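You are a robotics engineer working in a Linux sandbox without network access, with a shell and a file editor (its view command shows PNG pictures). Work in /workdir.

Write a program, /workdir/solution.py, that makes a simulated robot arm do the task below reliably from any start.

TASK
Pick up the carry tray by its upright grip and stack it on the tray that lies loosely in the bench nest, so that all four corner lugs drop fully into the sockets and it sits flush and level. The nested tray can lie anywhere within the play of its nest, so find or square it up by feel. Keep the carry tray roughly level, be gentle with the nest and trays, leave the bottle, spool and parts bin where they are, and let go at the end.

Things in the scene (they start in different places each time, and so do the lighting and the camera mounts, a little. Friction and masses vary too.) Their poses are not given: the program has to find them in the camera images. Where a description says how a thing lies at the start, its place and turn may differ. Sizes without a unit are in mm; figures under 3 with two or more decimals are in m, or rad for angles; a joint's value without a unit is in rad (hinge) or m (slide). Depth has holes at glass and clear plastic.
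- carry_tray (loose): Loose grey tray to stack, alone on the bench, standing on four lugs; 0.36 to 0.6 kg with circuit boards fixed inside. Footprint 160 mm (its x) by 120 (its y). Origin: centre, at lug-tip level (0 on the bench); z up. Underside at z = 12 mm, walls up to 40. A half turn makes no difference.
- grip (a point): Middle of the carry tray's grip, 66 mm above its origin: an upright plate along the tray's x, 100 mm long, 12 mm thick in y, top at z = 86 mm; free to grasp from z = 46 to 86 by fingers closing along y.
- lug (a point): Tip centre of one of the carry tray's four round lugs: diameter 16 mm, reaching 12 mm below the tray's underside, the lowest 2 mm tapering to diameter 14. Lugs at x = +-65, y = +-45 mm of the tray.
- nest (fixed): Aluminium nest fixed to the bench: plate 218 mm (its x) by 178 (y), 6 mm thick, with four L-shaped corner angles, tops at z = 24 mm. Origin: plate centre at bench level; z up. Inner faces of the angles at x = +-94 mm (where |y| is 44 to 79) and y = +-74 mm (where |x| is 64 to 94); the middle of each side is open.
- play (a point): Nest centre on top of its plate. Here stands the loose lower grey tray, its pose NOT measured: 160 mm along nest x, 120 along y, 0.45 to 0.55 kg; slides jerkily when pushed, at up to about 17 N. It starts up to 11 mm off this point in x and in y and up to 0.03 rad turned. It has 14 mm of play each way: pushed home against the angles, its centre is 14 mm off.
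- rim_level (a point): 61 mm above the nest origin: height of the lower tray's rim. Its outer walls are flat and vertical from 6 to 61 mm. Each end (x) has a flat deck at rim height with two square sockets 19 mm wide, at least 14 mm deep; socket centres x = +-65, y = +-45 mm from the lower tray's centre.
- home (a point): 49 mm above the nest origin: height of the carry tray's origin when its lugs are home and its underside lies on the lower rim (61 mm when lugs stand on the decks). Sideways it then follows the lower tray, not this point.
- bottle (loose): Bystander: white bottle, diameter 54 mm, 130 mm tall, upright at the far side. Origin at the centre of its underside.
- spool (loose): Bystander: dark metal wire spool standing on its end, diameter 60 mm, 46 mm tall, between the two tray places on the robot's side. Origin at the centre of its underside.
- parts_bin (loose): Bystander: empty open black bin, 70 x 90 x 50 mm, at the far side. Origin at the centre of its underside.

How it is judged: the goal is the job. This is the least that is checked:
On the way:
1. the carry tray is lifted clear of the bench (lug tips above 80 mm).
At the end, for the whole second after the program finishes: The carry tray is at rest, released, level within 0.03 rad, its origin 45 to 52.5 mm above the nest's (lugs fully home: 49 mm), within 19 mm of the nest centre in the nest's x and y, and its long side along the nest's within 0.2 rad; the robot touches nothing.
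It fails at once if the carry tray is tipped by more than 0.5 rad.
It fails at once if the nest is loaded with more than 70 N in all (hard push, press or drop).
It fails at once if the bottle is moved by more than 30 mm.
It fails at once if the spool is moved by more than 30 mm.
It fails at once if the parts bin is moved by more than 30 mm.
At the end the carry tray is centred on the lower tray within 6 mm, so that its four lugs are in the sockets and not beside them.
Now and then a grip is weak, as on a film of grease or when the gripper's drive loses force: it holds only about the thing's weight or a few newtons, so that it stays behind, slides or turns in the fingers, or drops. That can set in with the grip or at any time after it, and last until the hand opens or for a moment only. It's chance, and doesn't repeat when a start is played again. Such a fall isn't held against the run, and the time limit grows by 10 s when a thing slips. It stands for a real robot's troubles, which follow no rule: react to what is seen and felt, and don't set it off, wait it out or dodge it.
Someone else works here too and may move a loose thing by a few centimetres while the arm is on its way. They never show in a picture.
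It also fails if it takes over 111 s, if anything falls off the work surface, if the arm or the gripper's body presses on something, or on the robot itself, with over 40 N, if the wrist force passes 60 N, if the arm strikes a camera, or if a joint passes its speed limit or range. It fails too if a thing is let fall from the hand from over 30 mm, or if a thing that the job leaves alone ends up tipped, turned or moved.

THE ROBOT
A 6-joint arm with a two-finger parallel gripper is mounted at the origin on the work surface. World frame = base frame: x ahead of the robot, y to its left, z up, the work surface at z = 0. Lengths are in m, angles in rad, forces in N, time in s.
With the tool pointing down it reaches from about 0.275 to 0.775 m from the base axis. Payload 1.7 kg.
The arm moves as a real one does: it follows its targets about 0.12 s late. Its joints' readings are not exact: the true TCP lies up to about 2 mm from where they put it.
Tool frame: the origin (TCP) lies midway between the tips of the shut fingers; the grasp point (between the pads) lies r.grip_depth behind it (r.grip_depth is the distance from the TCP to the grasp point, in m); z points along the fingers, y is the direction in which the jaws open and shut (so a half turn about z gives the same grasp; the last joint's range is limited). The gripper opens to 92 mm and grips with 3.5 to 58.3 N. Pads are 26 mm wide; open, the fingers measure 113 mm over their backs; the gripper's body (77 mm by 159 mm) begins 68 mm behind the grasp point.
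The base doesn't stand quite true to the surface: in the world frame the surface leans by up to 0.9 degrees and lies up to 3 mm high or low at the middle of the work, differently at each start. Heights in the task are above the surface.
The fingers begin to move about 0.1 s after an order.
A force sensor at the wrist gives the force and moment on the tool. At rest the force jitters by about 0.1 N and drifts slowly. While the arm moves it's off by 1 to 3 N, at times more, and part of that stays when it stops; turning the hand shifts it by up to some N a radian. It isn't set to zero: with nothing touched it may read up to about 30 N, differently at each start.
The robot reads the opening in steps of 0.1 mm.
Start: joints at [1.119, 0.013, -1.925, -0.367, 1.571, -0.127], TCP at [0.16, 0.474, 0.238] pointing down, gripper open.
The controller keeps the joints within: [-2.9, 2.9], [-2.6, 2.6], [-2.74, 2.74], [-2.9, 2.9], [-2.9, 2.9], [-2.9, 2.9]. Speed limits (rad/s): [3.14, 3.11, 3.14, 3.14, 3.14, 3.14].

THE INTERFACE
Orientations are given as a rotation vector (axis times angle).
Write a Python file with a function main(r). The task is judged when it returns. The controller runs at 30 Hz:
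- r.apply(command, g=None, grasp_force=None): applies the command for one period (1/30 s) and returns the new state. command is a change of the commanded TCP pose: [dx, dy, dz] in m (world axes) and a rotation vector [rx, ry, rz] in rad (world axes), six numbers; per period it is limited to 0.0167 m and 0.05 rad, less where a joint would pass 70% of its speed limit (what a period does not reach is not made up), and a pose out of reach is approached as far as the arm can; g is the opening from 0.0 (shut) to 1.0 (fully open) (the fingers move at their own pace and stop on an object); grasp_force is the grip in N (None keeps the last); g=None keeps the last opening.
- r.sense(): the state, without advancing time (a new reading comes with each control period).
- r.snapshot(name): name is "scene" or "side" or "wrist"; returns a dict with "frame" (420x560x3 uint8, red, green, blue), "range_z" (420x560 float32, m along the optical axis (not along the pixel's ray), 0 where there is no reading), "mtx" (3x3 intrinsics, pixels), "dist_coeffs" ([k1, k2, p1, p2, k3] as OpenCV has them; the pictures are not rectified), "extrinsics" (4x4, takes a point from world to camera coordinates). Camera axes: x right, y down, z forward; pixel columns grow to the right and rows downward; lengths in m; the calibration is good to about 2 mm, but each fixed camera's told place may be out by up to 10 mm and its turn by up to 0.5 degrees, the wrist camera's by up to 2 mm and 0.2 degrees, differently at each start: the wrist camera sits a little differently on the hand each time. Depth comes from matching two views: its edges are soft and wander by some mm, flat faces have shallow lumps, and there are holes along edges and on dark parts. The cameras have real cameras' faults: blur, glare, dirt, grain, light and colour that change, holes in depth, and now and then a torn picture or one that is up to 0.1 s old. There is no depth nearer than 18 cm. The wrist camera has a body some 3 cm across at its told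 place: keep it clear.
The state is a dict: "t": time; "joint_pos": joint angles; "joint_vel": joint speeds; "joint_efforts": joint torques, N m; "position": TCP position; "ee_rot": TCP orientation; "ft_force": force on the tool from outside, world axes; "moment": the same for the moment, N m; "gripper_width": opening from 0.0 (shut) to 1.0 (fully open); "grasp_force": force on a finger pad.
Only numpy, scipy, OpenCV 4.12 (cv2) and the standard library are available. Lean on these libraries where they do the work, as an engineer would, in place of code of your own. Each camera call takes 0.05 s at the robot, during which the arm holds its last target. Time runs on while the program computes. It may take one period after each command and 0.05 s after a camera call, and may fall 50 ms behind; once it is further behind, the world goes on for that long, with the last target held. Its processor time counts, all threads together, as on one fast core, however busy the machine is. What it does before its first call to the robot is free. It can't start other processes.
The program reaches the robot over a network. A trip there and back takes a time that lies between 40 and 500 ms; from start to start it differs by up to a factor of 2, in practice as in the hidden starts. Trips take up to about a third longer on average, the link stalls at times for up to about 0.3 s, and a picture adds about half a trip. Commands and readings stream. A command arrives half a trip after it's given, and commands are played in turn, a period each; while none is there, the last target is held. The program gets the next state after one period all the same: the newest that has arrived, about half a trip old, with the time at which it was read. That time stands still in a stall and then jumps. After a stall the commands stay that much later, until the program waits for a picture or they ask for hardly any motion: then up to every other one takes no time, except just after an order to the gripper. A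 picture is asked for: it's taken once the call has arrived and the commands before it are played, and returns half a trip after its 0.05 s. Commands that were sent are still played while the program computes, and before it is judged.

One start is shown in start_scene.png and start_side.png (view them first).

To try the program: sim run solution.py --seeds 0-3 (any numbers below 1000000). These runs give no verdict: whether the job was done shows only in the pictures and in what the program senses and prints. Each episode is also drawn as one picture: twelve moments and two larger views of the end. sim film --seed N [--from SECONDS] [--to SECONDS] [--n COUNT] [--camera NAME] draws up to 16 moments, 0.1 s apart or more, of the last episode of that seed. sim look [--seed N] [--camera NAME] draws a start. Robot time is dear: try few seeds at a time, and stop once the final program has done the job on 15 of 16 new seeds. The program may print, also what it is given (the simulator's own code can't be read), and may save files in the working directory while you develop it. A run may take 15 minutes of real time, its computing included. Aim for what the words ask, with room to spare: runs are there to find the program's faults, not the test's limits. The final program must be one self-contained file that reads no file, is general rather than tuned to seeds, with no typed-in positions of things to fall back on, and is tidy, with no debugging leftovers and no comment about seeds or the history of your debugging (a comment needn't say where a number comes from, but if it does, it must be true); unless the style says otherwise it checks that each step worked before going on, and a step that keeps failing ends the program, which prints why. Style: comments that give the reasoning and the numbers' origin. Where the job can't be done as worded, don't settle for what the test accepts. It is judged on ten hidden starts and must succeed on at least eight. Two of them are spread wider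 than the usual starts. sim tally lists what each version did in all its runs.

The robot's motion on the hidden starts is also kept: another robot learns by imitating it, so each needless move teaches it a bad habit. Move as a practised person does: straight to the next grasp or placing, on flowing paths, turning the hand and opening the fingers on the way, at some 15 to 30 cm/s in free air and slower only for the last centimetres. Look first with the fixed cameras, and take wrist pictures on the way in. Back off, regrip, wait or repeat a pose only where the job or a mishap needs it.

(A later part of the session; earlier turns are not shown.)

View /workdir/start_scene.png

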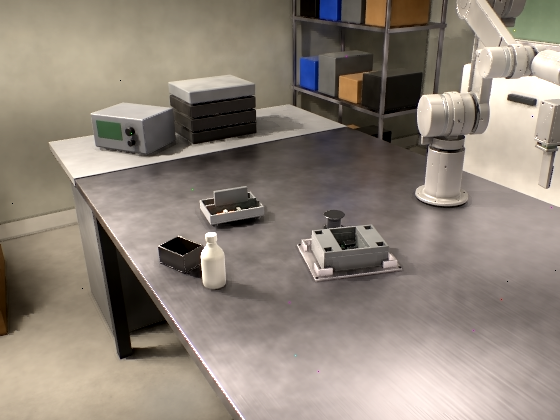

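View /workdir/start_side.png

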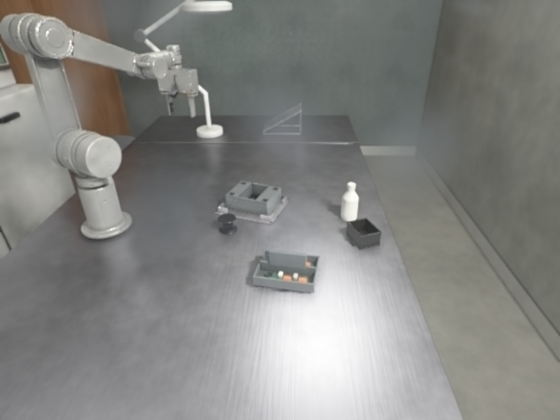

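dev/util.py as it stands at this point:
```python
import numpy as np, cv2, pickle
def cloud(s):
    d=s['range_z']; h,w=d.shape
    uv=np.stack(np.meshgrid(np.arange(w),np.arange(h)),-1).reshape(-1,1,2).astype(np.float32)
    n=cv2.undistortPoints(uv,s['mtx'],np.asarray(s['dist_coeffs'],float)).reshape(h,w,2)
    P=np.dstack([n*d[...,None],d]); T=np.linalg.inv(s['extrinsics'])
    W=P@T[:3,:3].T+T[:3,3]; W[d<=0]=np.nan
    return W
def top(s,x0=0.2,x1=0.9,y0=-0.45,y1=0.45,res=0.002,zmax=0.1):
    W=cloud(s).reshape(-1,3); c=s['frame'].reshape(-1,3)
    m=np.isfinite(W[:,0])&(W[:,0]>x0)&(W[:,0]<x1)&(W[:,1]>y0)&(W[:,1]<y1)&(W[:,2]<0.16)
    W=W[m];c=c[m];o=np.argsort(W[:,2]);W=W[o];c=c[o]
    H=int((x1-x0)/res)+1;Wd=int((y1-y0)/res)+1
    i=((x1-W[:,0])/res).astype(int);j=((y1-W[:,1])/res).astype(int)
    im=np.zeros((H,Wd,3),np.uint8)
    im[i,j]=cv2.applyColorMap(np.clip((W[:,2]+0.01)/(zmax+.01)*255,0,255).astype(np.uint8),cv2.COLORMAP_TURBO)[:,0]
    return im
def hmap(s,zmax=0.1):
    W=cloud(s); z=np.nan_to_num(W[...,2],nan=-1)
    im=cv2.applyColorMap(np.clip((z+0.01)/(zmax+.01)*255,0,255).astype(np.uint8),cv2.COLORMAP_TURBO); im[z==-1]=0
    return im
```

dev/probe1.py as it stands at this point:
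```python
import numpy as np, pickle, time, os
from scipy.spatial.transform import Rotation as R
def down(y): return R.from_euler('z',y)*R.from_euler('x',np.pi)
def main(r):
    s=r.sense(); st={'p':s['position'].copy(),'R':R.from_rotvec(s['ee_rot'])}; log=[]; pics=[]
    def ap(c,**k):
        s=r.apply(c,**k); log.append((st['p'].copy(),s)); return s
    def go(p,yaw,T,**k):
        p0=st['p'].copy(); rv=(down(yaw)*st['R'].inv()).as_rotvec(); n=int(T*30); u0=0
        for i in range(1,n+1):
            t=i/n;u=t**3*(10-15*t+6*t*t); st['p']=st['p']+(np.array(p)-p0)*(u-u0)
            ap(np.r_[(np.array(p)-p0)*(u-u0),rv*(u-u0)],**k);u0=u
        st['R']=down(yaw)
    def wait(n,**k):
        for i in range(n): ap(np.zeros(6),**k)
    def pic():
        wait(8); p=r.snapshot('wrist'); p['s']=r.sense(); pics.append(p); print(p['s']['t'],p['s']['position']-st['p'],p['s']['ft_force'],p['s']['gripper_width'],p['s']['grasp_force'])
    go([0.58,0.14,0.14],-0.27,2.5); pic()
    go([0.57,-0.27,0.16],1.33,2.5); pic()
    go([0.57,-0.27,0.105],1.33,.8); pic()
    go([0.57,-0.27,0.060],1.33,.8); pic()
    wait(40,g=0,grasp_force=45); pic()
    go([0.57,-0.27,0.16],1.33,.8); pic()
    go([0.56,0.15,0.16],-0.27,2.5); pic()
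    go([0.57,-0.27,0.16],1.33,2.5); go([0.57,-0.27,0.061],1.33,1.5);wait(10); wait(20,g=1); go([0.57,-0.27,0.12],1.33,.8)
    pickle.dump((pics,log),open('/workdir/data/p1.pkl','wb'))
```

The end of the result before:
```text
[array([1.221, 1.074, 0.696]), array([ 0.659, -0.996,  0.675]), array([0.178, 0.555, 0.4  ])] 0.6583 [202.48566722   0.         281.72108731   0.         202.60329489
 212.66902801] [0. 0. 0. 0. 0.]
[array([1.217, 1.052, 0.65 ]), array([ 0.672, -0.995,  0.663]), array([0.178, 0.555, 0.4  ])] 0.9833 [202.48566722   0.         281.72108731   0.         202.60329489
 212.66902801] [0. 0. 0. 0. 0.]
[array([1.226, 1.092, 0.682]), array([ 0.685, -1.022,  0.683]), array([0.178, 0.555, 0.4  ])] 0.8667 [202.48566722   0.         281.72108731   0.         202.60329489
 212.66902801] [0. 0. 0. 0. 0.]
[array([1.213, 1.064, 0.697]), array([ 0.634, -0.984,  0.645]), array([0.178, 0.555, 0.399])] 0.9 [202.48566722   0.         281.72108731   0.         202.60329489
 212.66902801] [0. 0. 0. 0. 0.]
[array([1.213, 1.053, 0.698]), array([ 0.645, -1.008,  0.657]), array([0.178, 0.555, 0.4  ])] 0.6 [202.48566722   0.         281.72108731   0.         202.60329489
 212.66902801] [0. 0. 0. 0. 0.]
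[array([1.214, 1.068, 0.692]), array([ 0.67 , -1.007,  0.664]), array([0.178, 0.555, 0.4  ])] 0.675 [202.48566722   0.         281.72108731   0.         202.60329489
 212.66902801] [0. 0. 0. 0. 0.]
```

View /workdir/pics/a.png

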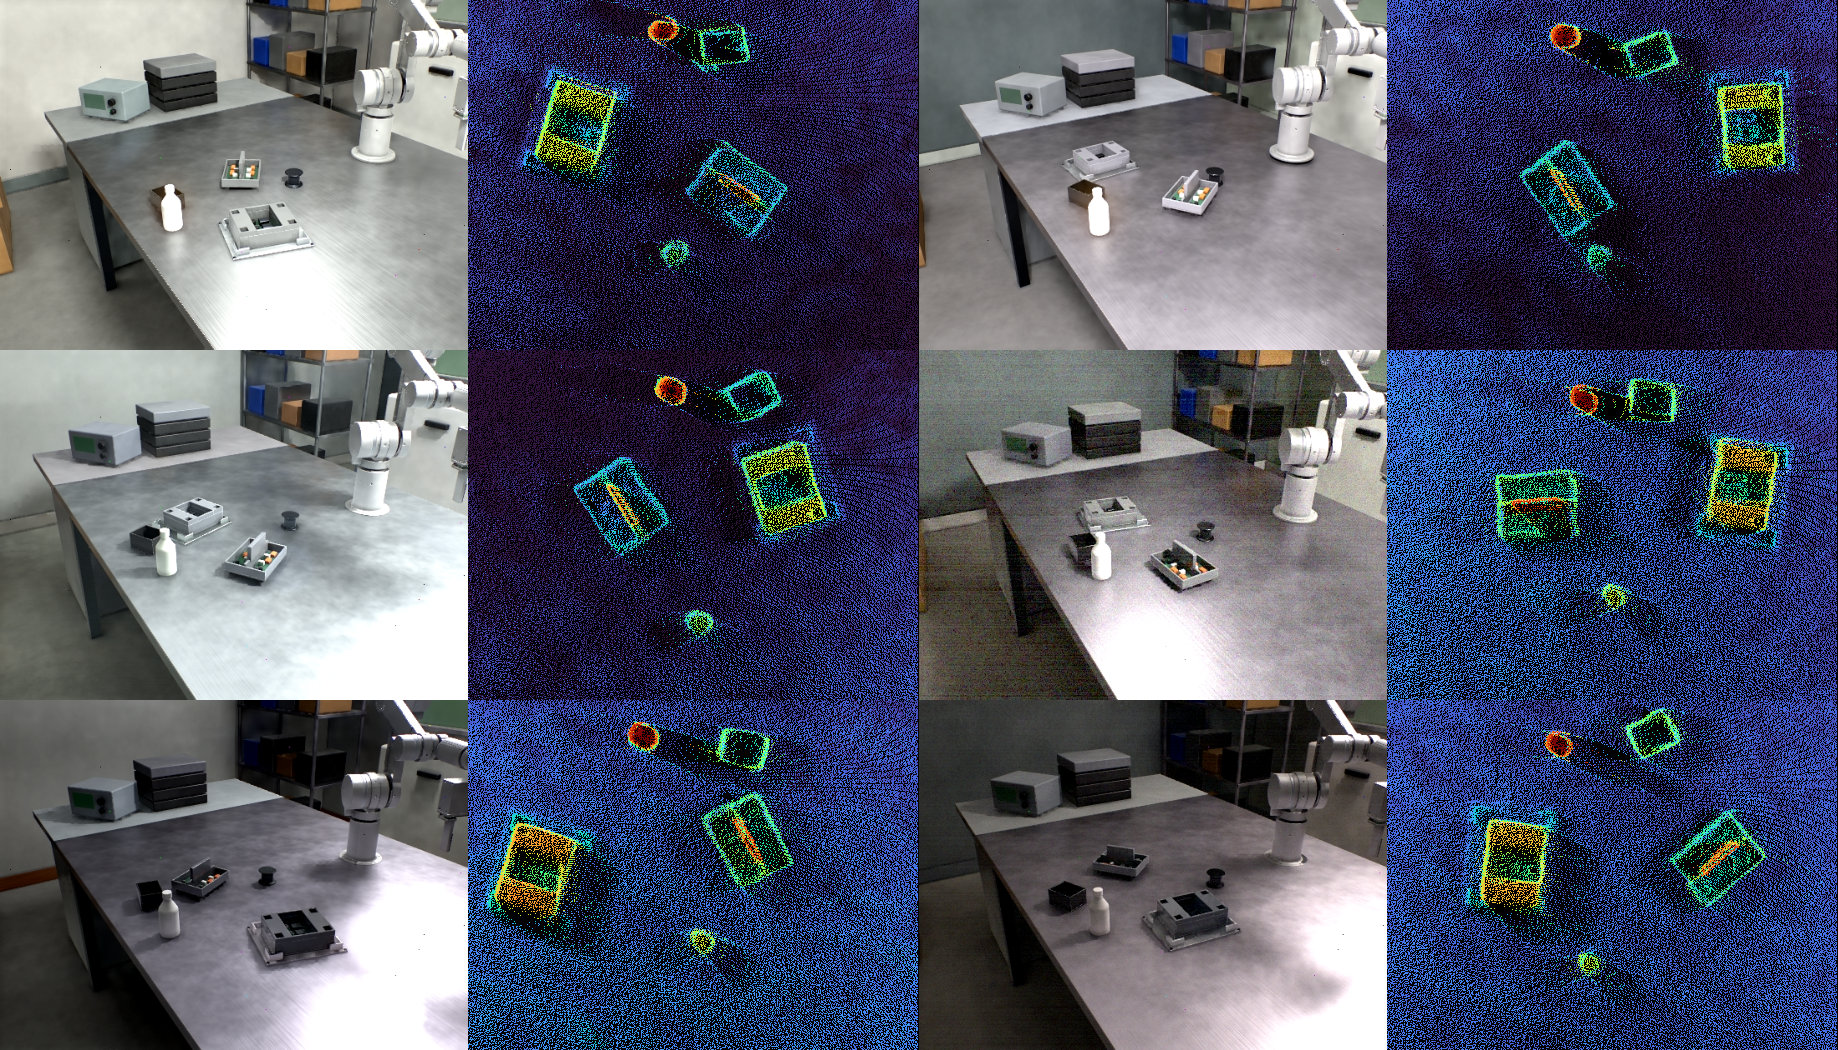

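```bash
cd /workdir; cat > solution.py <<'E'
"""Stack the carry tray on the loose tray in the bench nest.

A 16 mm lug in a 19 mm socket leaves 1.5 mm each way (2.5 mm with its taper), less than the
errors of the arm and of any camera mount. So the program works from coarse to fine:

1. The fixed cameras find both trays to a centimetre or two.
2. A wrist picture on the way down finds the carry tray for the grasp.
3. Just short of the nest, ONE wrist picture shows the held tray and the lower tray's sockets.
   The errors of arm and camera mount are the same for both, and drop out of the difference.
4. The last centimetres go by feel: the hand gives way to side forces, tells deck from seat by
   the height at which it meets resistance, and feels around for the sockets if it must.
5. A picture after letting go checks the result. A tray that slipped is picked up again.

Poses are 4x4 matrices in the world frame; units are m, rad, N and s. Sizes come from the task
description unless marked "measured" (read off wrist pictures or force readings).
"""
from dataclasses import dataclass
from itertools import product

import cv2
import numpy as np
from scipy.ndimage import gaussian_filter1d
from scipy.spatial.transform import Rotation

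cv2.setNumThreads(1)  # All threads' time is charged, so more of them gain nothing.

# ---- The things
HALF_X, HALF_Y = 0.080, 0.060   # footprint of either tray
LUG_X, LUG_Y = 0.065, 0.045     # lug and socket centres
SOCKET = 0.0095                 # half width of a socket
UNDERSIDE, RIM, GRIP_TOP = 0.012, 0.040, 0.086   # carry tray, above its lug tips
GRIP_X, GRIP_Y = 0.050, 0.006   # half length and half thickness of the grip
DECK, HOME = 0.061, 0.049       # height of the lug tips on the decks, and fully home
BOTTLE_TOP = 0.130
WALL = 0.004                    # measured: wall thickness of either tray
BOARD = 0.0176                  # measured: top of the carry tray's circuit boards
WELL_X = 0.035                  # measured: half length of the opening between the decks

# ---- The robot
RATE = 30
FULL_OPENING = 0.092
REACH = 0.775
GRIP_FORCE = 45.0    # firm enough that off-centre boards cannot turn the tray in the pads
LIGHT_GRIP = 5.0     # lets a tray that stands on one end swing flat between the pads

# ---- The plan
GRASP_Z = 0.053      # fingertips above the lug tips: 7 mm spare in the free zone (46 to 86 mm)
LOOK_Z = 0.125       # fingertips for a look: keeps the grip beyond the camera's 18 cm minimum
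CARRY_Z = 0.105      # lug tips in transit: over the 80 mm asked, and clear of the decks even
                     # if the tray has slid the 33 mm that the pads overlap the grip
STAND_BACK = 0.050   # shows the front sockets (25 mm of deck) despite the fixed cameras' error
FAST, NEAR, TURN_RATE = 0.28, 0.16, 1.2   # m/s in free air, m/s near things, rad/s
LEAD = 0.0022        # the target runs at most this far into a surface; the arm gives about
                     # 11 N/mm (measured), so this bounds a press however late readings are
TOUCH, BLOCKED, KNOCK = 3.5, 10.0, 25.0   # N; the sensor is off by up to 3 N in motion
GOOD_FIT = 0.6       # share of a model's visible edges that a picture must confirm
MAX_GRASPS = 5


class Failure(Exception):
    """A step keeps failing, so the program ends."""


class Dropped(Exception):
    """The tray has left the fingers."""


# ---------------------------------------------------------------- geometry

def make_pose(xyz=(0, 0, 0), rotvec=(0, 0, 0)):
    pose = np.eye(4)
    pose[:3, :3] = Rotation.from_rotvec(rotvec).as_matrix()
    pose[:3, 3] = xyz
    return pose


def shift(x=0.0, y=0.0, z=0.0):
    return make_pose((x, y, z))


def turn(yaw):
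    return make_pose(rotvec=(0, 0, yaw))


def pivot(point, rotvec):
    """A rotation about an axis through `point`."""
    return make_pose(point, rotvec) @ make_pose(-np.asarray(point))


def transform(pose, points):
    return points @ pose[:3, :3].T + pose[:3, 3]


def rotation_between(a, b):
    """Rotation vector, in world axes, that takes pose a to pose b."""
    return Rotation.from_matrix(b[:3, :3] @ a[:3, :3].T).as_rotvec()


def yaw_of(pose):
    return np.arctan2(pose[1, 0], pose[0, 0])


def tilt_between(a, b):
    return np.arccos(np.clip(a[:3, 2] @ b[:3, 2], -1, 1))


def wrap(angle):
    return (angle + np.pi) % (2 * np.pi) - np.pi


def laid_on(bench, pose, height=0.0):
    """The pose with the same place and turn that lies level at `height` above the bench."""
    local = inv(bench) @ pose
    return bench @ shift(local[0, 3], local[1, 3], height) @ turn(yaw_of(local))


def height_above(frame, pose):
    return (pose[:3, 3] - frame[:3, 3]) @ frame[:3, 2]


inv = np.linalg.inv
GRASP = make_pose((0, 0, GRASP_Z), (np.pi, 0, 0))    # the tool in the tray's frame


# ---------------------------------------------------------------- tray models

@dataclass
class Model:
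    """What a camera can see of a tray, in the tray's own frame."""
    layers: object      # (x, y) -> evidence for the tray from a point there, per height band
    bands: tuple        # the heights that bound those bands
    faces: np.ndarray   # points on upward faces
    edges: np.ndarray   # short edge pieces: x, y, z, normal x, normal y, dark beyond it (0/1)
    boxes: list         # solid parts that can hide others, as (low corner, high corner)
    free: list          # which of x, y, z, roll, pitch, yaw a fit may change


def within(x, y, half_x, half_y):
    return (np.abs(x) < half_x) & (np.abs(y) < half_y)


def grid(half_x, half_y, z, step=0.004):
    x, y = np.meshgrid(*(np.linspace(-h, h, int(2 * h / step) + 1) for h in (half_x, half_y)))
    return np.column_stack([x.ravel(), y.ravel(), np.full(x.size, z)])


def outline(half_x, half_y, z, hole, centre=(0.0, 0.0)):
    """Edge pieces about 10 mm apart around a rectangle; normals point off the top face.

    A hole is always darker than its rim; an outer edge may show either way round."""
    pieces = []
    for axis, side in product((0, 1), (-1, 1)):
        across, along = ((half_x, half_y), (half_y, half_x))[axis]
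        along -= 0.006   # corners are blurred
        for t in np.linspace(-along, along, int(along / 0.005) + 2):
            point, normal = np.zeros(2), np.zeros(2)
            point[axis], point[1 - axis] = side * across, t
            normal[axis] = -side if hole else side
            pieces.append([*(point + centre), z, *normal, hole])
    return np.array(pieces)


def carry_model():
    def layers(x, y):
        body = within(x, y, HALF_X, HALF_Y) * 1.0
        ring = within(x, y, HALF_X + 0.016, HALF_Y + 0.016) - body
        grip = within(x, y, GRIP_X, GRIP_Y + 0.003) * 1.0
        # The grip is small but is what tells this tray from all else, so it counts five-fold.
        return 0.3 * ring - body, body - ring - grip, 5 * grip - body - ring

    boards = grid(HALF_X - 0.010, HALF_Y - 0.010, BOARD)
    boards = boards[np.abs(boards[:, 1]) > 2 * GRIP_Y]
    rim = outline(HALF_X - WALL / 2, HALF_Y - WALL / 2, RIM, False)[:, :3]
    inner = outline(HALF_X - WALL, HALF_Y - WALL, RIM, True)
    inner = inner[np.abs(inner[:, 1]) > 0.010]   # a rib joins the end walls at y = 0
    return Model(
        layers, (-0.2, 0.009, 0.054, 0.100),
        np.vstack([boards, rim, grid(GRIP_X - 0.006, 0.002, GRIP_TOP)]),
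        np.vstack([inner, outline(HALF_X, HALF_Y, RIM, False)]),
        [((-GRIP_X, -GRIP_Y, RIM), (GRIP_X, GRIP_Y, GRIP_TOP - 0.001))], list(range(6)))


def lower_model():
    def top(x, y, margin=0.0):
        return (within(x, y, HALF_X - margin, HALF_Y - margin)
                & ~within(x, y, WELL_X + margin, HALF_Y - WALL + margin)
                & ~within(np.abs(x) - LUG_X, np.abs(y) - LUG_Y, SOCKET + margin, SOCKET + margin))

    def layers(x, y):
        solid = top(x, y) * 1.0
        around = within(x, y, HALF_X + 0.016, HALF_Y + 0.016) - solid
        return 0.3 * around - solid, solid - around

    deck = grid(HALF_X, HALF_Y, DECK)
    sockets = [outline(SOCKET, SOCKET, DECK, True, corner)
               for corner in product((-LUG_X, LUG_X), (-LUG_Y, LUG_Y))]
    return Model(
        layers, (-0.02, 0.050, 0.072), deck[top(deck[:, 0], deck[:, 1], 0.003)],
        np.vstack([outline(HALF_X, HALF_Y, DECK, False),
                   outline(WELL_X, HALF_Y - WALL, DECK, True), *sockets]),
        [], [0, 1, 2, 5])   # It lies flat in the nest, so its tilt is the bench's.


CARRY, LOWER = carry_model(), lower_model()
CARRY_HULL = ((-HALF_X - 0.003, -HALF_Y - 0.003, UNDERSIDE), (HALF_X + 0.003, HALF_Y + 0.003, RIM))


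def hand_boxes(opening):
    """Fingers and gripper body in the tool frame, a little oversize."""
    inner, outer = opening / 2, opening / 2 + 0.016
    return [((-0.016, inner, -0.08), (0.016, outer, 0.002)),
            ((-0.016, -outer, -0.08), (0.016, -inner, 0.002)),
            ((-0.041, -0.082, -0.14), (0.041, 0.082, -0.072))]


# ---------------------------------------------------------------- perception

class View:
    """One picture as a point cloud and a grey image, with the bench plane seen in it."""
    _rays = {}

    def __init__(self, name, shot):
        self.mtx, self.extrinsics = shot["mtx"], shot["extrinsics"]
        self.camera = inv(self.extrinsics)
        self.eye = self.camera[:3, 3]
        self.grey = cv2.cvtColor(shot["frame"], cv2.COLOR_RGB2GRAY).astype(np.float32)
        self.dist = np.asarray(shot["dist_coeffs"], float)
        depth = shot["range_z"]
        if name not in self._rays:
            pixels = np.dstack(np.indices(depth.shape, np.float32)[::-1]).reshape(-1, 1, 2)
            rays = cv2.undistortPoints(pixels, self.mtx, self.dist)
            self._rays[name] = cv2.convertPointsToHomogeneous(rays).reshape(*depth.shape, 3)
        self.xyz = cv2.transform(self._rays[name] * depth[..., None], self.camera[:3])
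        self.valid = depth > 0
        # Only the bench in front of the arm matters, out to a tray's length beyond its reach.
        x, y, z = np.moveaxis(self.xyz, 2, 0)
        self.cloud = self.xyz[self.valid & (x > 0.1) & (x * x + y * y < (REACH + 0.13) ** 2)
                              & (z > -0.04) & (z < 0.22)]
        self.bench = self._fit_bench()
        self.blockers = []   # (pose, box) of whatever is known to stand in the line of sight

    def _fit_bench(self):
        points = self.cloud[::11].astype(float)
        design = np.column_stack([points[:, :2], np.ones(len(points))])
        plane = np.zeros(3)
        for band in (0.030, 0.012, 0.006, 0.004):   # from the worst lean down to the noise
            near = np.abs(points[:, 2] - design @ plane) < band
            if near.sum() < 200:
                return None
            plane = np.linalg.lstsq(design[near], points[near, 2], rcond=None)[0]
        return make_pose((0, 0, plane[2]), (plane[1], -plane[0], 0))

    def project(self, points):
        """Pixels of world points. Only used with the wrist camera, whose lens is distortion-free."""
        pixels = transform(self.extrinsics, points) @ self.mtx.T
        return (pixels[..., :2] / pixels[..., 2:]).astype(np.float32)

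    def sees(self, points, blockers):
        """Which points are in the picture with no box between them and the camera."""
        pixels = self.project(points)
        seen = np.all((pixels > 1) & (pixels < np.array(self.grey.shape[::-1]) - 2), axis=1)
        for pose, box in self.blockers + blockers:
            to_box = inv(pose)
            eye = transform(to_box, self.eye)
            cuts = (np.array(box)[:, None] - eye) / (transform(to_box, points) - eye + 1e-12)
            enter, leave = cuts.min(0).max(1), cuts.max(0).min(1)
            seen &= ~((enter < leave) & (enter < 1) & (leave > 0))
        return seen


def match(cloud, model, frame, reach, yaws, cell):
    """Slide the model over a height map of the cloud, within `reach` of the frame's origin.

    Returns the best pose and its score as a share of a perfect, fully seen tray's."""
    half = int(0.115 / cell)   # covers the tray and the ring around it at any turn
    steps = int(reach / cell)
    size = 2 * (half + steps) + 1
    points = transform(inv(frame), cloud)
    cells = np.rint(points[:, :2] / cell).astype(int) + half + steps
    keep = np.all((cells >= 0) & (cells < size), axis=1) & (points[:, 2] < model.bands[-1])
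    heights = np.full((size, size), -np.inf)
    np.maximum.at(heights, tuple(cells[keep].T), points[keep, 2])
    image = np.dstack([(heights > low) & (heights <= high) for low, high
                       in zip(model.bands, model.bands[1:])]).astype(np.float32)
    x, y = (np.indices((2 * half + 1,) * 2) - half) * cell
    found = []
    for yaw in yaws:
        cos, sin = np.cos(yaw), np.sin(yaw)
        kernel = np.dstack(model.layers(cos * x + sin * y, cos * y - sin * x)).astype(np.float32)
        _, score, _, (j, i) = cv2.minMaxLoc(cv2.matchTemplate(image, kernel, cv2.TM_CCORR))
        found.append((score, (i - steps) * cell, (j - steps) * cell, yaw))
    score, dx, dy, yaw = max(found)
    return frame @ shift(dx, dy) @ turn(yaw), score / kernel.max(axis=2).sum()


ANY_YAW = np.linspace(-np.pi / 2, np.pi / 2, 20, endpoint=False)   # a half turn changes nothing
PROFILE = np.linspace(-0.007, 0.007, 57)   # where brightness is read across an edge


def face_pairs(view, model, pose):
    """Each visible face point, the point that the depth picture shows there, and the normal."""
    points = model.faces[view.sees(transform(pose, model.faces), [(pose, b) for b in model.boxes])]
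    u, v = np.rint(view.project(transform(pose, points))).astype(int).T
    valid = view.valid[v, u]
    seen = transform(inv(pose), view.xyz[v[valid], u[valid]])
    return points[valid], seen, np.tile((0.0, 0.0, 1.0), (len(seen), 1))


def edge_profiles(view, model, pose):
    """The visible edge pieces, their normals, and the edge strength along PROFILE for each."""
    normals = np.column_stack([model.edges[:, 3:5], np.zeros(len(model.edges))])
    blockers = [(pose, box) for box in model.boxes]
    seen = np.all([view.sees(transform(pose, model.edges[:, :3] + side * normals), blockers)
                   for side in (-0.002, 0.002)], axis=0)
    edges, normals = model.edges[seen], normals[seen]
    if not len(edges):
        return edges, normals, np.zeros((0, len(PROFILE)))
    # Averaging over 6 mm along each piece takes out the grain.
    along = np.cross(normals, (0, 0, 1))[:, None] * np.linspace(-0.003, 0.003, 7)[:, None]
    points = (edges[:, None, :3] + along)[:, :, None] + normals[:, None, None] * PROFILE[:, None]
    pixels = view.project(transform(pose, points)).reshape(-1, len(PROFILE), 2)
    grey = cv2.remap(view.grey, pixels, None, cv2.INTER_CUBIC).reshape(points.shape[:3]).mean(1)
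    # Darkening per mm as a share of the local brightness, so that the lighting drops out.
    fall = -gaussian_filter1d(grey, 2.0, order=1, mode="nearest") / (1000 * np.diff(PROFILE)[0])
    fall /= grey.mean(axis=1, keepdims=True) + 10
    return edges, normals, np.where(edges[:, 5:] > 0, np.maximum(fall, 0), np.abs(fall))


def edge_pairs(view, model, pose, window):
    """Each edge piece, the edge found within `window` of it, and the normal of the plane of
    sight through that edge; also a weight, which is 0 where no edge was found."""
    edges, normals, strength = edge_profiles(view, model, pose)
    inside = np.flatnonzero(np.abs(PROFILE) <= window)
    peak = inside[strength[:, inside].argmax(axis=1)]
    before, top, after = (strength[np.arange(len(edges)), peak + k] for k in (-1, 0, 1))
    real = (top > before) & (top > after) & (top > 0.015)   # weaker ones are grain or brush marks
    vertex = 0.5 * (after - before) / np.where(real, 2 * top - before - after, np.inf)
    seen = edges[:, :3] + normals * (PROFILE[peak] + vertex * np.diff(PROFILE)[0])[:, None]
    sight = np.cross(np.cross(normals, (0, 0, 1)), seen - transform(inv(pose), view.eye))
    sight /= np.linalg.norm(sight, axis=1, keepdims=True)
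    return edges, seen, sight, real * np.minimum(top / 0.08, 1)


def adjust(pose, points, seen, normals, weights, scale, free):
    """One robust point-to-plane step. Pairs much further apart than `scale` count for little."""
    centre = np.array([0, 0, DECK])   # near both the grip and the decks, so turns move them least
    design = np.hstack([normals, np.cross(points - centre, normals)])[:, free]
    gap = np.sum((seen - points) * normals, axis=1)
    damping = np.diag([1e-2] * 3 + [1e-5] * 3)[np.ix_(free, free)]   # holds what is not seen
    step = np.zeros(6)
    for _ in range(4):
        weight = weights / (1 + ((gap - design @ step[free]) / scale) ** 2) ** 2
        step[free] = np.linalg.solve(design.T * weight @ design + damping, design.T @ (weight * gap))
    return pose @ make_pose(step[:3]) @ pivot(centre, step[3:])


def fit(view, model, guess, reach, swing):
    """Refine a guess that may be `reach` off sideways and `swing` off in yaw.

    Depth gives height and tilt. Its edges wander, so the place and turn come from the grey
    picture's edges. Returns the pose and the share of the model that the picture confirms."""
    pose = guess
    upright = [k for k in model.free if k in (2, 3, 4)]
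    for scale in (0.020, 0.010, 0.005, 0.003):
        pose = adjust(pose, *face_pairs(view, model, pose), 1.0, scale, upright)
    nearby = view.cloud[np.abs(view.cloud[:, :2] - pose[:2, 3]).max(axis=1) < reach + 0.13]
    pose, _ = match(nearby, model, pose, reach, np.arange(-swing, swing + 1e-6, 0.025), 0.002)

    # Let all parallel edges vote on one shift first: alone, a piece could take a wall's outer
    # edge for its inner one. The square root keeps one glaring edge from outvoting the rest.
    _, normals, strength = edge_profiles(view, model, pose)
    offset = []
    for sign in normals.T[:2]:
        votes = np.sqrt(strength[sign > 0]).sum(0) + np.sqrt(strength[sign < 0]).sum(0)[::-1]
        offset.append(PROFILE[np.argmax(votes * np.exp(-(PROFILE / 0.010) ** 2))])
    pose = pose @ shift(*offset)

    for window in (0.0025, 0.0020, 0.0015, 0.0015):
        points, seen, normals = face_pairs(view, model, pose)
        edges, edge_seen, sight, weights = edge_pairs(view, model, pose, window)
        # A depth pixel is a few times noisier than an edge piece, and counts that much less.
        pose = adjust(pose, np.vstack([points, edges[:, :3]]), np.vstack([seen, edge_seen]),
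                      np.vstack([normals, sight]), np.r_[np.full(len(seen), 0.3), weights],
                      np.r_[np.full(len(seen), 0.002), np.full(len(edges), window / 2)], model.free)

    confirmed = (weights > 0) & (np.linalg.norm(edge_seen - edges[:, :3], axis=1) < 0.001)
    groups = [confirmed[(edges[:, 5] > 0) & (edges[:, 3 + axis] != 0)] for axis in (0, 1)]
    flat = np.abs(seen[:, 2] - points[:, 2]) < 0.002
    # Parts on the boards cover up to half of them, so less is asked of the faces.
    if min(map(len, groups)) < 4 or len(flat) < 30 or flat.mean() < 0.35:
        return pose, 0.0
    return pose, min(group.mean() for group in groups)


def best_fit(view, model, guesses, reach, swing):
    """The first convincing fit from the guesses, else the best if it is fair, else None."""
    best, best_share = None, GOOD_FIT
    for guess in guesses:
        pose, share = fit(view, model, guess, reach, swing)
        if share >= best_share:
            best, best_share = pose, share
        if share > 0.85:
            break
    return best


def find_standing_tray(view, near):
    """The carry tray within 12 cm of `near`: on the bench or, after a mishap, up on something."""
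    def guesses():
        expected = max(height_above(view.bench, near), 0.0)
        for tilts in ([(0, 0, 0)], [(0.3, 0, 0), (-0.3, 0, 0), (0, 0.3, 0), (0, -0.3, 0)]):
            for height in sorted((0.0, 0.020, 0.040, DECK), key=lambda h: abs(h - expected)):
                frame = laid_on(view.bench, near, height)
                pose, _ = match(view.cloud[::2], CARRY, frame, 0.12, ANY_YAW, 0.005)
                yield from (pose @ pivot((0, 0, GRIP_TOP), tilt) for tilt in tilts)

    return best_fit(view, CARRY, guesses(), 0.020, 0.125)


def find_held_tray(view, tool):
    """The tray in the fingers. The pads fix its side and turn, but it may have slid or swung."""
    nominal = tool @ inv(GRASP)
    guesses = (nominal @ shift(z=-slide) @ pivot((0, 0, GRASP_Z + slide + 0.012), (0, pitch, 0))
               for pitch, slide in product((0, 0.2, -0.2, 0.4, -0.4), (0, 0.018)))
    return best_fit(view, CARRY, guesses, 0.040, 0.0)


def survey(views, model, heights=(0.0,)):
    """A tray's rough pose from the fixed cameras, whose mounts may be 2 cm apart in their errors:
    find it in both clouds together, then refine it in each and take the mean."""
    clouds = [transform(inv(view.bench), view.cloud) for view in views]
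    middle = (0.1 + REACH) / 2
    searches = (match(np.vstack(clouds), model, shift(middle, 0, h), 0.6, ANY_YAW, 0.008)
                for h in heights)
    rough, score = max(searches, key=lambda found: found[1])
    if score < 0.3:
        return None
    fine = [match(cloud, model, rough, 0.024, np.linspace(-0.16, 0.16, 9), 0.004) for cloud in clouds]
    steps = [inv(rough) @ pose for pose, _ in fine]
    x, y, yaw = np.average([(step[0, 3], step[1, 3], yaw_of(step)) for step in steps], axis=0,
                           weights=[max(share, 0.01) for _, share in fine])
    bench = np.mean([view.bench for view in views], axis=0)
    bench = make_pose(bench[:3, 3], Rotation.from_matrix(bench[:3, :3]).as_rotvec())
    return bench @ rough @ shift(x, y) @ turn(yaw)


# ---------------------------------------------------------------- motion

class Arm:
    """Streams poses to the controller and keeps the newest readings."""

    def __init__(self, robot):
        self.robot = robot
        self.state = robot.sense()
        self.target = self.pose
        self.holding = False
        self.rest_force = self.state["ft_force"]
        # The arm is at rest now, so this gives the camera's place on the hand; from then on each
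        # picture's own extrinsics say where the hand was when it was taken.
        self.tool_in_camera = robot.snapshot("wrist")["extrinsics"] @ self.pose

    @property
    def pose(self):
        return make_pose(self.state["position"], self.state["ee_rot"])

    @property
    def opening(self):
        return self.state["gripper_width"] * FULL_OPENING

    @property
    def force(self):
        """Force on the tool since the last tare."""
        return self.state["ft_force"] - self.rest_force

    def step(self, pose=None, **gripper):
        pose = self.target if pose is None else pose
        command = np.r_[pose[:3, 3] - self.target[:3, 3], rotation_between(self.target, pose)]
        self.state = self.robot.apply(command, **gripper)
        self.target = pose
        if self.holding and self.opening < GRIP_Y:   # half the grip's thickness
            self.holding = False
            raise Dropped

    def wait(self, seconds, until=lambda: False):
        for _ in range(round(seconds * RATE)):
            if until():
                return True
            self.step()
        return until()

    def move(self, *legs):
        """Run through legs (pose, speed). Each eases in and out, and starts while the one before
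        is easing out, which rounds the corners. Backs off and returns False on a knock."""
        plan, start, previous = [], 0, self.target
        for pose, speed in legs:
            travel, rotation = pose[:3, 3] - previous[:3, 3], rotation_between(previous, pose)
            seconds = max(np.linalg.norm(travel) / speed, np.linalg.norm(rotation) / TURN_RATE)
            ramp = 16 if seconds > 0.7 else 10   # periods; about 1 m/s^2 at the peak
            rate = np.convolve(np.ones(int(seconds * RATE) + 1), np.hanning(ramp + 2)[1:-1])
            start = max(start - ramp, 0)
            plan.append((start, np.cumsum(rate) / rate.sum(), travel, rotation))
            start, previous = start + len(rate), pose
        origin, trail = self.target, [self.target]
        for tick in range(start):
            pose = origin.copy()
            for first, progress, travel, rotation in plan:
                if tick >= first:
                    done = progress[min(tick - first, len(progress) - 1)]
                    pose[:3, 3] += done * travel
                    pose[:3, :3] = Rotation.from_rotvec(done * rotation).as_matrix() @ pose[:3, :3]
            self.step(pose)
            trail.append(pose)
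            if np.linalg.norm(self.force) > KNOCK:
                print("knocked against something: backing off")
                for pose in trail[:-RATE:-1]:   # a second: more than readings can be late
                    self.step(pose)
                return False
        return True

    def look(self, settle):
        """A wrist picture once the lagging arm has caught up, and the tool's pose in it."""
        self.wait(settle)
        for _ in range(4):
            view = View("wrist", self.robot.snapshot("wrist"))
            if view.bench is not None:
                break
        else:
            raise Failure("the wrist camera does not show the bench")
        self.step()
        self.rest_force = self.state["ft_force"]
        tool = view.camera @ self.tool_in_camera
        view.blockers = [(tool, box) for box in hand_boxes(self.opening)]
        return view, tool

    def close(self):
        """Grip; True if the pads press with their full force on something as thick as the grip."""
        self.step(g=0.0, grasp_force=GRIP_FORCE)
        pressing = self.wait(1.6, lambda: self.state["grasp_force"] > 0.8 * GRIP_FORCE)
        self.holding = pressing and abs(self.opening - 2 * GRIP_Y) < 0.004
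        return self.holding

    def open(self):
        self.holding = False
        self.step(g=1.0, grasp_force=GRIP_FORCE)
        if not self.wait(2.0, lambda: self.opening > 2 * GRIP_Y + 0.006):
            raise Failure("the gripper does not open")


# ---------------------------------------------------------------- the job

class Job:
    def __init__(self, robot):
        self.robot = robot
        self.arm = Arm(robot)
        for _ in range(3):
            views = self.fixed_views()
            if views:
                self.tray, self.lower = survey(views, CARRY), survey(views, LOWER)
                if self.tray is not None and self.lower is not None:
                    break
        else:
            raise Failure("the fixed cameras do not show both trays")
        # The wrist camera is on the hand's +x side. With +x pointing away from the base, standing
        # back for the look keeps the tray on the near side, away from the bottle.
        if self.lower[:2, 0] @ self.lower[:2, 3] < 0:
            self.lower = self.lower @ turn(np.pi)
        # Whatever else reaches up towards the carrying height (the bottle).
        points = np.vstack([view.cloud for view in views])
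        x, y, z = transform(inv(self.tray), points).T
        self.tall = points[(z > 0.085) & (z < 0.15) & ~within(x, y, HALF_X, HALF_Y), :2]

    def fixed_views(self):
        views = [View(name, self.robot.snapshot(name)) for name in ("scene", "side")]
        return [view for view in views if view.bench is not None]

    def handier(self, tray):
        """Of the tray's two half turns, the one that needs less turning on the way to it and then
        to the nest, with the last joint (which makes up yaw less bearing) well within 2.9 rad."""
        hand = self.arm.target

        def bearing(pose):
            return np.arctan2(pose[1, 3], pose[0, 3])

        def cost(option):
            fetch = wrap(yaw_of(option) - yaw_of(hand))
            bring = wrap(yaw_of(self.lower) - yaw_of(option))
            at_tray = wrap(yaw_of(hand) - bearing(hand)) + fetch + bearing(hand) - bearing(option)
            at_nest = at_tray + bring + bearing(option) - bearing(self.lower)
            return 0.5 * abs(fetch) + abs(bring) + 10 * max(abs(at_tray), abs(at_nest), 2.4)

        return min(tray, tray @ turn(np.pi), key=cost)

    def go_over_tray(self):
        over = shift(z=LOOK_Z - GRASP_Z) @ self.handier(self.tray) @ GRASP
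        legs = [(over, FAST)]
        if self.arm.target[2, 3] > over[2, 3] + 0.05:   # curve down into the grasping direction
            legs = [(shift(z=0.04) @ over, FAST), (over, NEAR)]
        if not self.arm.move(*legs):
            raise Failure("the way to the carry tray is blocked")

    def find_tray(self):
        """Measure the carry tray from above: it may have been moved since it was last seen."""
        for attempt in range(4):
            if attempt == 2:   # Not here: ask the fixed cameras, and look from higher up.
                views = self.fixed_views()
                rough = survey(views, CARRY, (0.0, 0.03, DECK)) if views else None
                self.tray = laid_on(self.lower, self.tray if rough is None else rough, DECK)
                self.go_over_tray()
            view, _ = self.arm.look(0.15)
            tray = find_standing_tray(view, self.tray)
            if tray is not None:
                self.tray, self.bench = tray, view.bench
                return
        raise Failure("the wrist camera cannot find the carry tray")

    def is_stacked(self):
        """Level at home height and within 2 cm of the lower tray, the lugs can only be in the
        sockets: anywhere else that near, they would stand on a deck."""
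        offset = inv(self.lower) @ self.tray
        return (abs(height_above(self.bench, self.tray) - HOME) < 0.003
                and tilt_between(self.bench, self.tray) < 0.025
                and np.hypot(*offset[:2, 3]) < 0.02 and abs(offset[1, 0]) < 0.15)

    def grasp(self):
        """The fingers stay wide open until they are past the grip's top, as it may yet be moved."""
        if tilt_between(self.bench, self.tray) > 0.6:
            raise Failure("the carry tray has tipped over")
        self.tray = self.handier(self.tray)
        tool = self.tray @ GRASP
        above = self.tray @ shift(z=GRIP_TOP + 0.012 - GRASP_Z) @ GRASP
        if self.arm.move((above, NEAR), (tool, NEAR)) and self.arm.close():
            return True
        print("no firm hold on the grip")
        return False

    def carry(self):
        """Lift straight up past the spool's height, then on to just short of the nest."""
        start = laid_on(self.bench, self.tray)
        end = self.lower @ shift(x=-STAND_BACK)
        way = np.linspace(start[:2, 3], end[:2, 3], 20)
        gaps = np.linalg.norm(self.tall[:, None] - way, axis=2).min(axis=1)
        # The tray sweeps 10 cm around its centre, and the bottle may have been moved by 4 cm.
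        crowded = np.sum(gaps < 0.14) > 20
        height = BOTTLE_TOP + 0.025 if crowded else CARRY_Z
        lift = height - height_above(self.bench, self.tray)
        legs = [(shift(z=max(lift, 0.03)) @ self.arm.target, NEAR * 1.25),
                (end @ shift(z=height) @ GRASP, FAST)]
        if crowded:
            legs.append((end @ shift(z=CARRY_Z) @ GRASP, NEAR))
        if not self.arm.move(*legs):
            raise Failure("the way to the nest is blocked")

    def sight(self):
        """Measure both trays in one picture. Returns the tool's pose in the held tray's frame."""
        for attempt in range(5):
            if attempt in (2, 4):   # The tray may be hiding the sockets.
                self.arm.move((self.arm.target @ shift(x=-0.03), NEAR))
            view, tool = self.arm.look(0.3)
            tray = find_held_tray(view, tool)
            if tray is None:
                continue
            view.blockers.append((tray, CARRY_HULL))
            lower = best_fit(view, LOWER, [laid_on(view.bench, self.lower)], 0.040, 0.15)
            if lower is not None:
                self.tray, self.lower = tray, lower
                return inv(tray) @ tool
        raise Failure("the wrist camera cannot make out the held tray and the sockets")

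    def feel_down(self, grip, spot, swung=False):
        """Lower the tray at `spot` (the lower tray's supposed pose) until it is borne.

        Returns True if that happens at home height, False if the lugs stand on the decks."""
        arm = self.arm
        height = height_above(spot, arm.target @ inv(grip))
        give, speed, pushes, eased = np.zeros(2), 0.015, [], False
        for _ in range(8 * RATE):
            felt = height_above(spot, arm.pose @ inv(grip))
            force = spot[:3, :3].T @ arm.force
            pushes = pushes[-2:] + [force[2]]
            push = min(pushes)   # three readings in a row, so a jolt is not taken for contact
            if felt < HOME + 0.003 and push > TOUCH or felt < HOME - 0.004:
                return True   # Too deep without a push means it slid: the last look will tell.
            if swung and not eased and push > TOUCH:
                arm.step(grasp_force=LIGHT_GRIP)
                eased = True
            if push > BLOCKED and (not swung or felt < DECK + 0.004):
                return False
            # Never aim more than LEAD past the next surface until readings show it gave way.
            surface = DECK if felt > DECK - LEAD else HOME
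            room = max(height - (min(felt, surface) - LEAD), 0.0) if push < BLOCKED else 0.0
            speed = min(speed + 0.003, 0.025, 4 * room)
            height -= speed / RATE
            if felt < DECK + 0.001 and not swung:
                # Follow the push of the tapers and socket walls rather than shove the lower
                # tray; 0.3 mm/s per N is slow enough to be stable with half a second's delay.
                side = force[:2] - np.clip(force[:2], -TOUCH, TOUCH)
                give = np.clip(give + 0.0003 * side / RATE, -0.003, 0.003)
            arm.step(spot @ shift(*give, height) @ grip)
        return False

    def approach(self, grip, spot, clearance):
        """Curve in over `spot` and down until the lug tips are `clearance` above the decks."""
        def over(height):
            return spot @ shift(z=DECK + height) @ grip

        if not self.arm.move((over(clearance + 0.014), NEAR), (over(clearance), 0.06)):
            raise Failure("the way on to the lower tray is blocked")

    def set_down_swung(self, grip):
        """A tray that has swung in the fingers cannot be steered. Stand it on the lower tray, low
        end first, and let it swing flat; it is gripped afresh unless it happens to drop home."""
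        print("the tray has swung in the fingers: setting it down")
        tool = self.tray @ grip
        pads = transform(grip, np.array([0, 0, -self.robot.grip_depth]))
        pitch = np.arcsin(self.tray[:3, 0] @ self.lower[:3, 2])
        flat = self.tray @ pivot(pads, (0, pitch, 0))
        grip = inv(flat) @ tool
        self.approach(grip, self.lower, LUG_X * abs(np.sin(pitch)) + 0.005)
        self.feel_down(grip, self.lower, swung=True)

    def feel_around(self, grip):
        """Tap in a ring around the aimed spot. The tapers catch within 2.5 mm, so steps of 3 mm
        leave no gaps. Hopping, not dragging, leaves the loose lower tray where it is."""
        for x, y in ((1, 0), (1, 1), (0, 1), (-1, 1), (-1, 0), (-1, -1), (0, -1), (1, -1)):
            spot = self.lower @ shift(0.003 * x, 0.003 * y)
            self.arm.move((shift(z=0.005) @ self.arm.target, 0.03),
                          (spot @ shift(z=DECK + 0.003) @ grip, 0.03))
            self.arm.wait(1.0, lambda: self.arm.force[2] < TOUCH)
            if self.feel_down(grip, spot):
                return

    def place(self):
        """Seat the tray; failing that, leave it standing on the decks for a fresh grip."""
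        for attempt in range(2):
            grip = self.sight()
            if tilt_between(self.tray, self.lower) > 0.06 and abs(grip[0, 2]) > 0.04:
                return self.set_down_swung(grip)
            self.approach(grip, self.lower, 0.005)
            if self.feel_down(grip, self.lower):
                return
            if attempt == 0:   # Most likely one of the trays has moved since the picture.
                print("the lugs met the decks: looking again")
                self.arm.move((shift(z=0.02) @ self.arm.target, NEAR),
                              (self.lower @ shift(-STAND_BACK, 0, CARRY_Z) @ grip, NEAR))
        print("the lugs met the decks again: feeling for the sockets")
        self.feel_around(grip)

    def let_go(self):
        """Open, and rise along the fingers to where the camera can check the tray."""
        self.tray = laid_on(self.lower, self.arm.target, height_above(self.lower, self.arm.target) - GRASP_Z)
        self.arm.open()
        self.arm.move((self.arm.target @ shift(z=GRASP_Z - LOOK_Z - 0.005), NEAR * 1.25))

    def run(self):
        self.go_over_tray()
        self.find_tray()
        for _ in range(MAX_GRASPS):
            try:
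                if self.grasp():
                    self.carry()
                    self.place()
                self.let_go()
            except Dropped:
                # It lies below where the hand was when it felt the loss, perhaps on the nest.
                print("the tray slipped out of the fingers")
                self.tray = laid_on(self.lower, self.arm.pose, DECK)
                self.arm.step(g=1.0)
                self.arm.move((self.tray @ shift(z=LOOK_Z - GRASP_Z) @ GRASP, NEAR))
            self.find_tray()
            if self.is_stacked():
                return
        raise Failure(f"the tray is not seated after {MAX_GRASPS} grasps")


def main(r):
    try:
        Job(r).run()
        print("stacked: the carry tray sits level at home height")
    except Failure as reason:
        print(f"gave up: {reason}")
E
cat > dev/offline.py <<'E'
import sys,glob,time; sys.path[:0]=['dev','.']
from util import *
import solution as S
from solution import *
np.set_printoptions(precision=4,suppress=True,linewidth=170)
def d(T): return np.r_[T[:3,3]*1e3,Rotation.from_matrix(T[:3,:3]).as_euler('xyz')].round(4) if T is not None else None
_fit=S.fit
def fit2(*a):
    t=time.process_time(); p,s=_fit(*a); print('     fit',d(p),round(s,2),'%.0fms'%(1e3*(time.process_time()-t))); return p,s
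S.fit=fit2
def draw(view,frame,items,sc=3):
    im=cv2.resize(frame[...,::-1],None,fx=sc,fy=sc,interpolation=cv2.INTER_CUBIC)
    im=np.clip(im*min(4,120/np.median(im[300:900,600:1100])),0,255).astype(np.uint8)
    for m,p in items:
        if p is None: continue
        e,seen,_,w=edge_pairs(view,m,p,0.0015)
        for q,s,ww in zip(e,seen,w):
            u=(view.project(transform(p,q[:3]))+.5)*sc-.5
            ok=ww>0 and np.linalg.norm(s-q[:3])<0.001
            cv2.circle(im,tuple(np.rint(u).astype(int)),1,(0,255,0) if ok else (0,0,255),-1)
    return im[50*sc:330*sc,160*sc:400*sc]
if __name__=='__main__':
  for f in sorted(glob.glob('data/p0_*')):
    o=pickle.load(open(f,'rb')); t=time.process_time()
    vs=[View(n,o[n]) for n in ['scene','side']];t1=time.process_time()
    print(d(survey(vs,CARRY)),d(survey(vs,LOWER)),t1-t,time.process_time()-t1)
    cl=np.vstack([transform(inv(v.bench),v.cloud) for v in vs])
    print('   ',[round(match(cl,m,shift(.44),.6,ANY_YAW,.008)[1],2) for m in (CARRY,LOWER)])
  pics,log=pickle.load(open('data/p1.pkl','rb')); ims=[]
  for i,p in enumerate(pics):
    t=time.process_time(); v=View('wrist',p); tool=make_pose(p['s']['position'],p['s']['ee_rot']); v.blockers=[(tool,b) for b in hand_boxes(p['s']['gripper_width']*.092)]
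    it=[]
    if i in(1,2): it.append((CARRY,find_standing_tray(v,shift(.6,-.25))))
    if i>=4:
        T=find_held_tray(v,tool); it.append((CARRY,T)); print('  held',d(inv(tool@inv(GRASP))@T)); v.blockers.append((T,CARRY_HULL))
    if i in(0,6): it.append((LOWER,best_fit(v,LOWER,[laid_on(v.bench,shift(.59,.13)@turn(-.25))],.04,.15)))
    print(i,[d(x[1]) for x in it],time.process_time()-t)
    if i in (0,2,6): ims.append(draw(v,p['frame'],it))
  cv2.imwrite('pics/a.png',np.hstack(ims))
E
OPENBLAS_NUM_THREADS=1 python3 dev/offline.py
```

View /workdir/pics/a.png

```text
[ 571.9186 -264.8392    1.4354   -0.0089    0.012    -1.7309] None 0.06711378000000007 0.18885686999999995
    [np.float32(0.6), np.float32(0.18)]
[521.1705 -87.4541  -8.9225   0.0034  -0.017    0.9824] None 0.011377419999999971 0.18326876000000003
    [np.float32(0.51), np.float32(0.23)]
[587.9111 142.2959  -8.0588   0.0077   0.0108   0.5884] None 0.009628539999999797 0.18042645000000013
    [np.float32(0.48), np.float32(0.23)]
[ 620.1842 -108.1945    4.7986    0.0068    0.0122    0.5084] None 0.010795569999999977 0.202543849
    [np.float32(0.52), np.float32(0.23)]
[523.1548  92.3302  -8.3469  -0.0108  -0.0126   0.6357] None 0.010506410000000077 0.18748851999999983
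    [np.float32(0.56), np.float32(0.2)]
[590.4012 151.9935   6.8405  -0.0007   0.0133  -1.4908] None 0.010607379999999722 0.20645795000000033
    [np.float32(0.56), np.float32(0.18)]
[ 582.9732 -212.1212    2.4957   -0.0026    0.0058   -0.8677] None 0.012837549999999975 0.20103548000000027
    [np.float32(0.47), np.float32(0.25)]
     fit [607.6756 145.6454   5.601    0.0113   0.0036  -0.313 ] 0.93 69ms
0 [array([607.6756, 145.6454,   5.601 ,   0.0113,   0.0036,  -0.313 ])] 0.10062245999999986
     fit [ 578.7638 -265.1593    2.6786    0.0042   -0.0067    1.4107] 1.0 74ms
1 [array([ 578.7638, -265.1593,    2.6786,    0.0042,   -0.0067,    1.4107])] 0.1226181900000003
     fit [ 578.9289 -265.3773    2.6179    0.005    -0.0027    1.4099] 1.0 65ms
2 [array([ 578.9289, -265.3773,    2.6179,    0.005 ,   -0.0027,    1.4099])] 0.12117349999999982
3 [] 0.007501870000000022
     fit [ 572.6162 -263.5427    2.6695    0.0049    0.003     1.3334] 1.0 41ms
  held [ 6.7416 -0.756  -4.9101  0.0058  0.0043  0.0025]
4 [array([ 572.6162, -263.5427,    2.6695,    0.0049,    0.003 ,    1.3334])] 0.04909687000000007
     fit [ 571.6583 -262.5341  100.717     0.0066   -0.0023    1.3328] 1.0 38ms
  held [ 7.1874 -0.4549 -5.5985  0.0047  0.      0.0029]
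5 [array([ 571.6583, -262.5341,  100.717 ,    0.0066,   -0.0023,    1.3328])] 0.04585780999999978
     fit [566.5799 147.0342 102.906    0.0045  -0.0044  -0.2659] 1.0 40ms
  held [ 6.8915 -1.1201 -4.7984  0.0045 -0.0028  0.0046]
     fit [609.7389 146.8155   5.6251   0.0112   0.0039  -0.3427] 0.5 59ms
6 [array([566.5799, 147.0342, 102.906 ,   0.0045,  -0.0044,  -0.2659]), None] 0.10711822000000026
```

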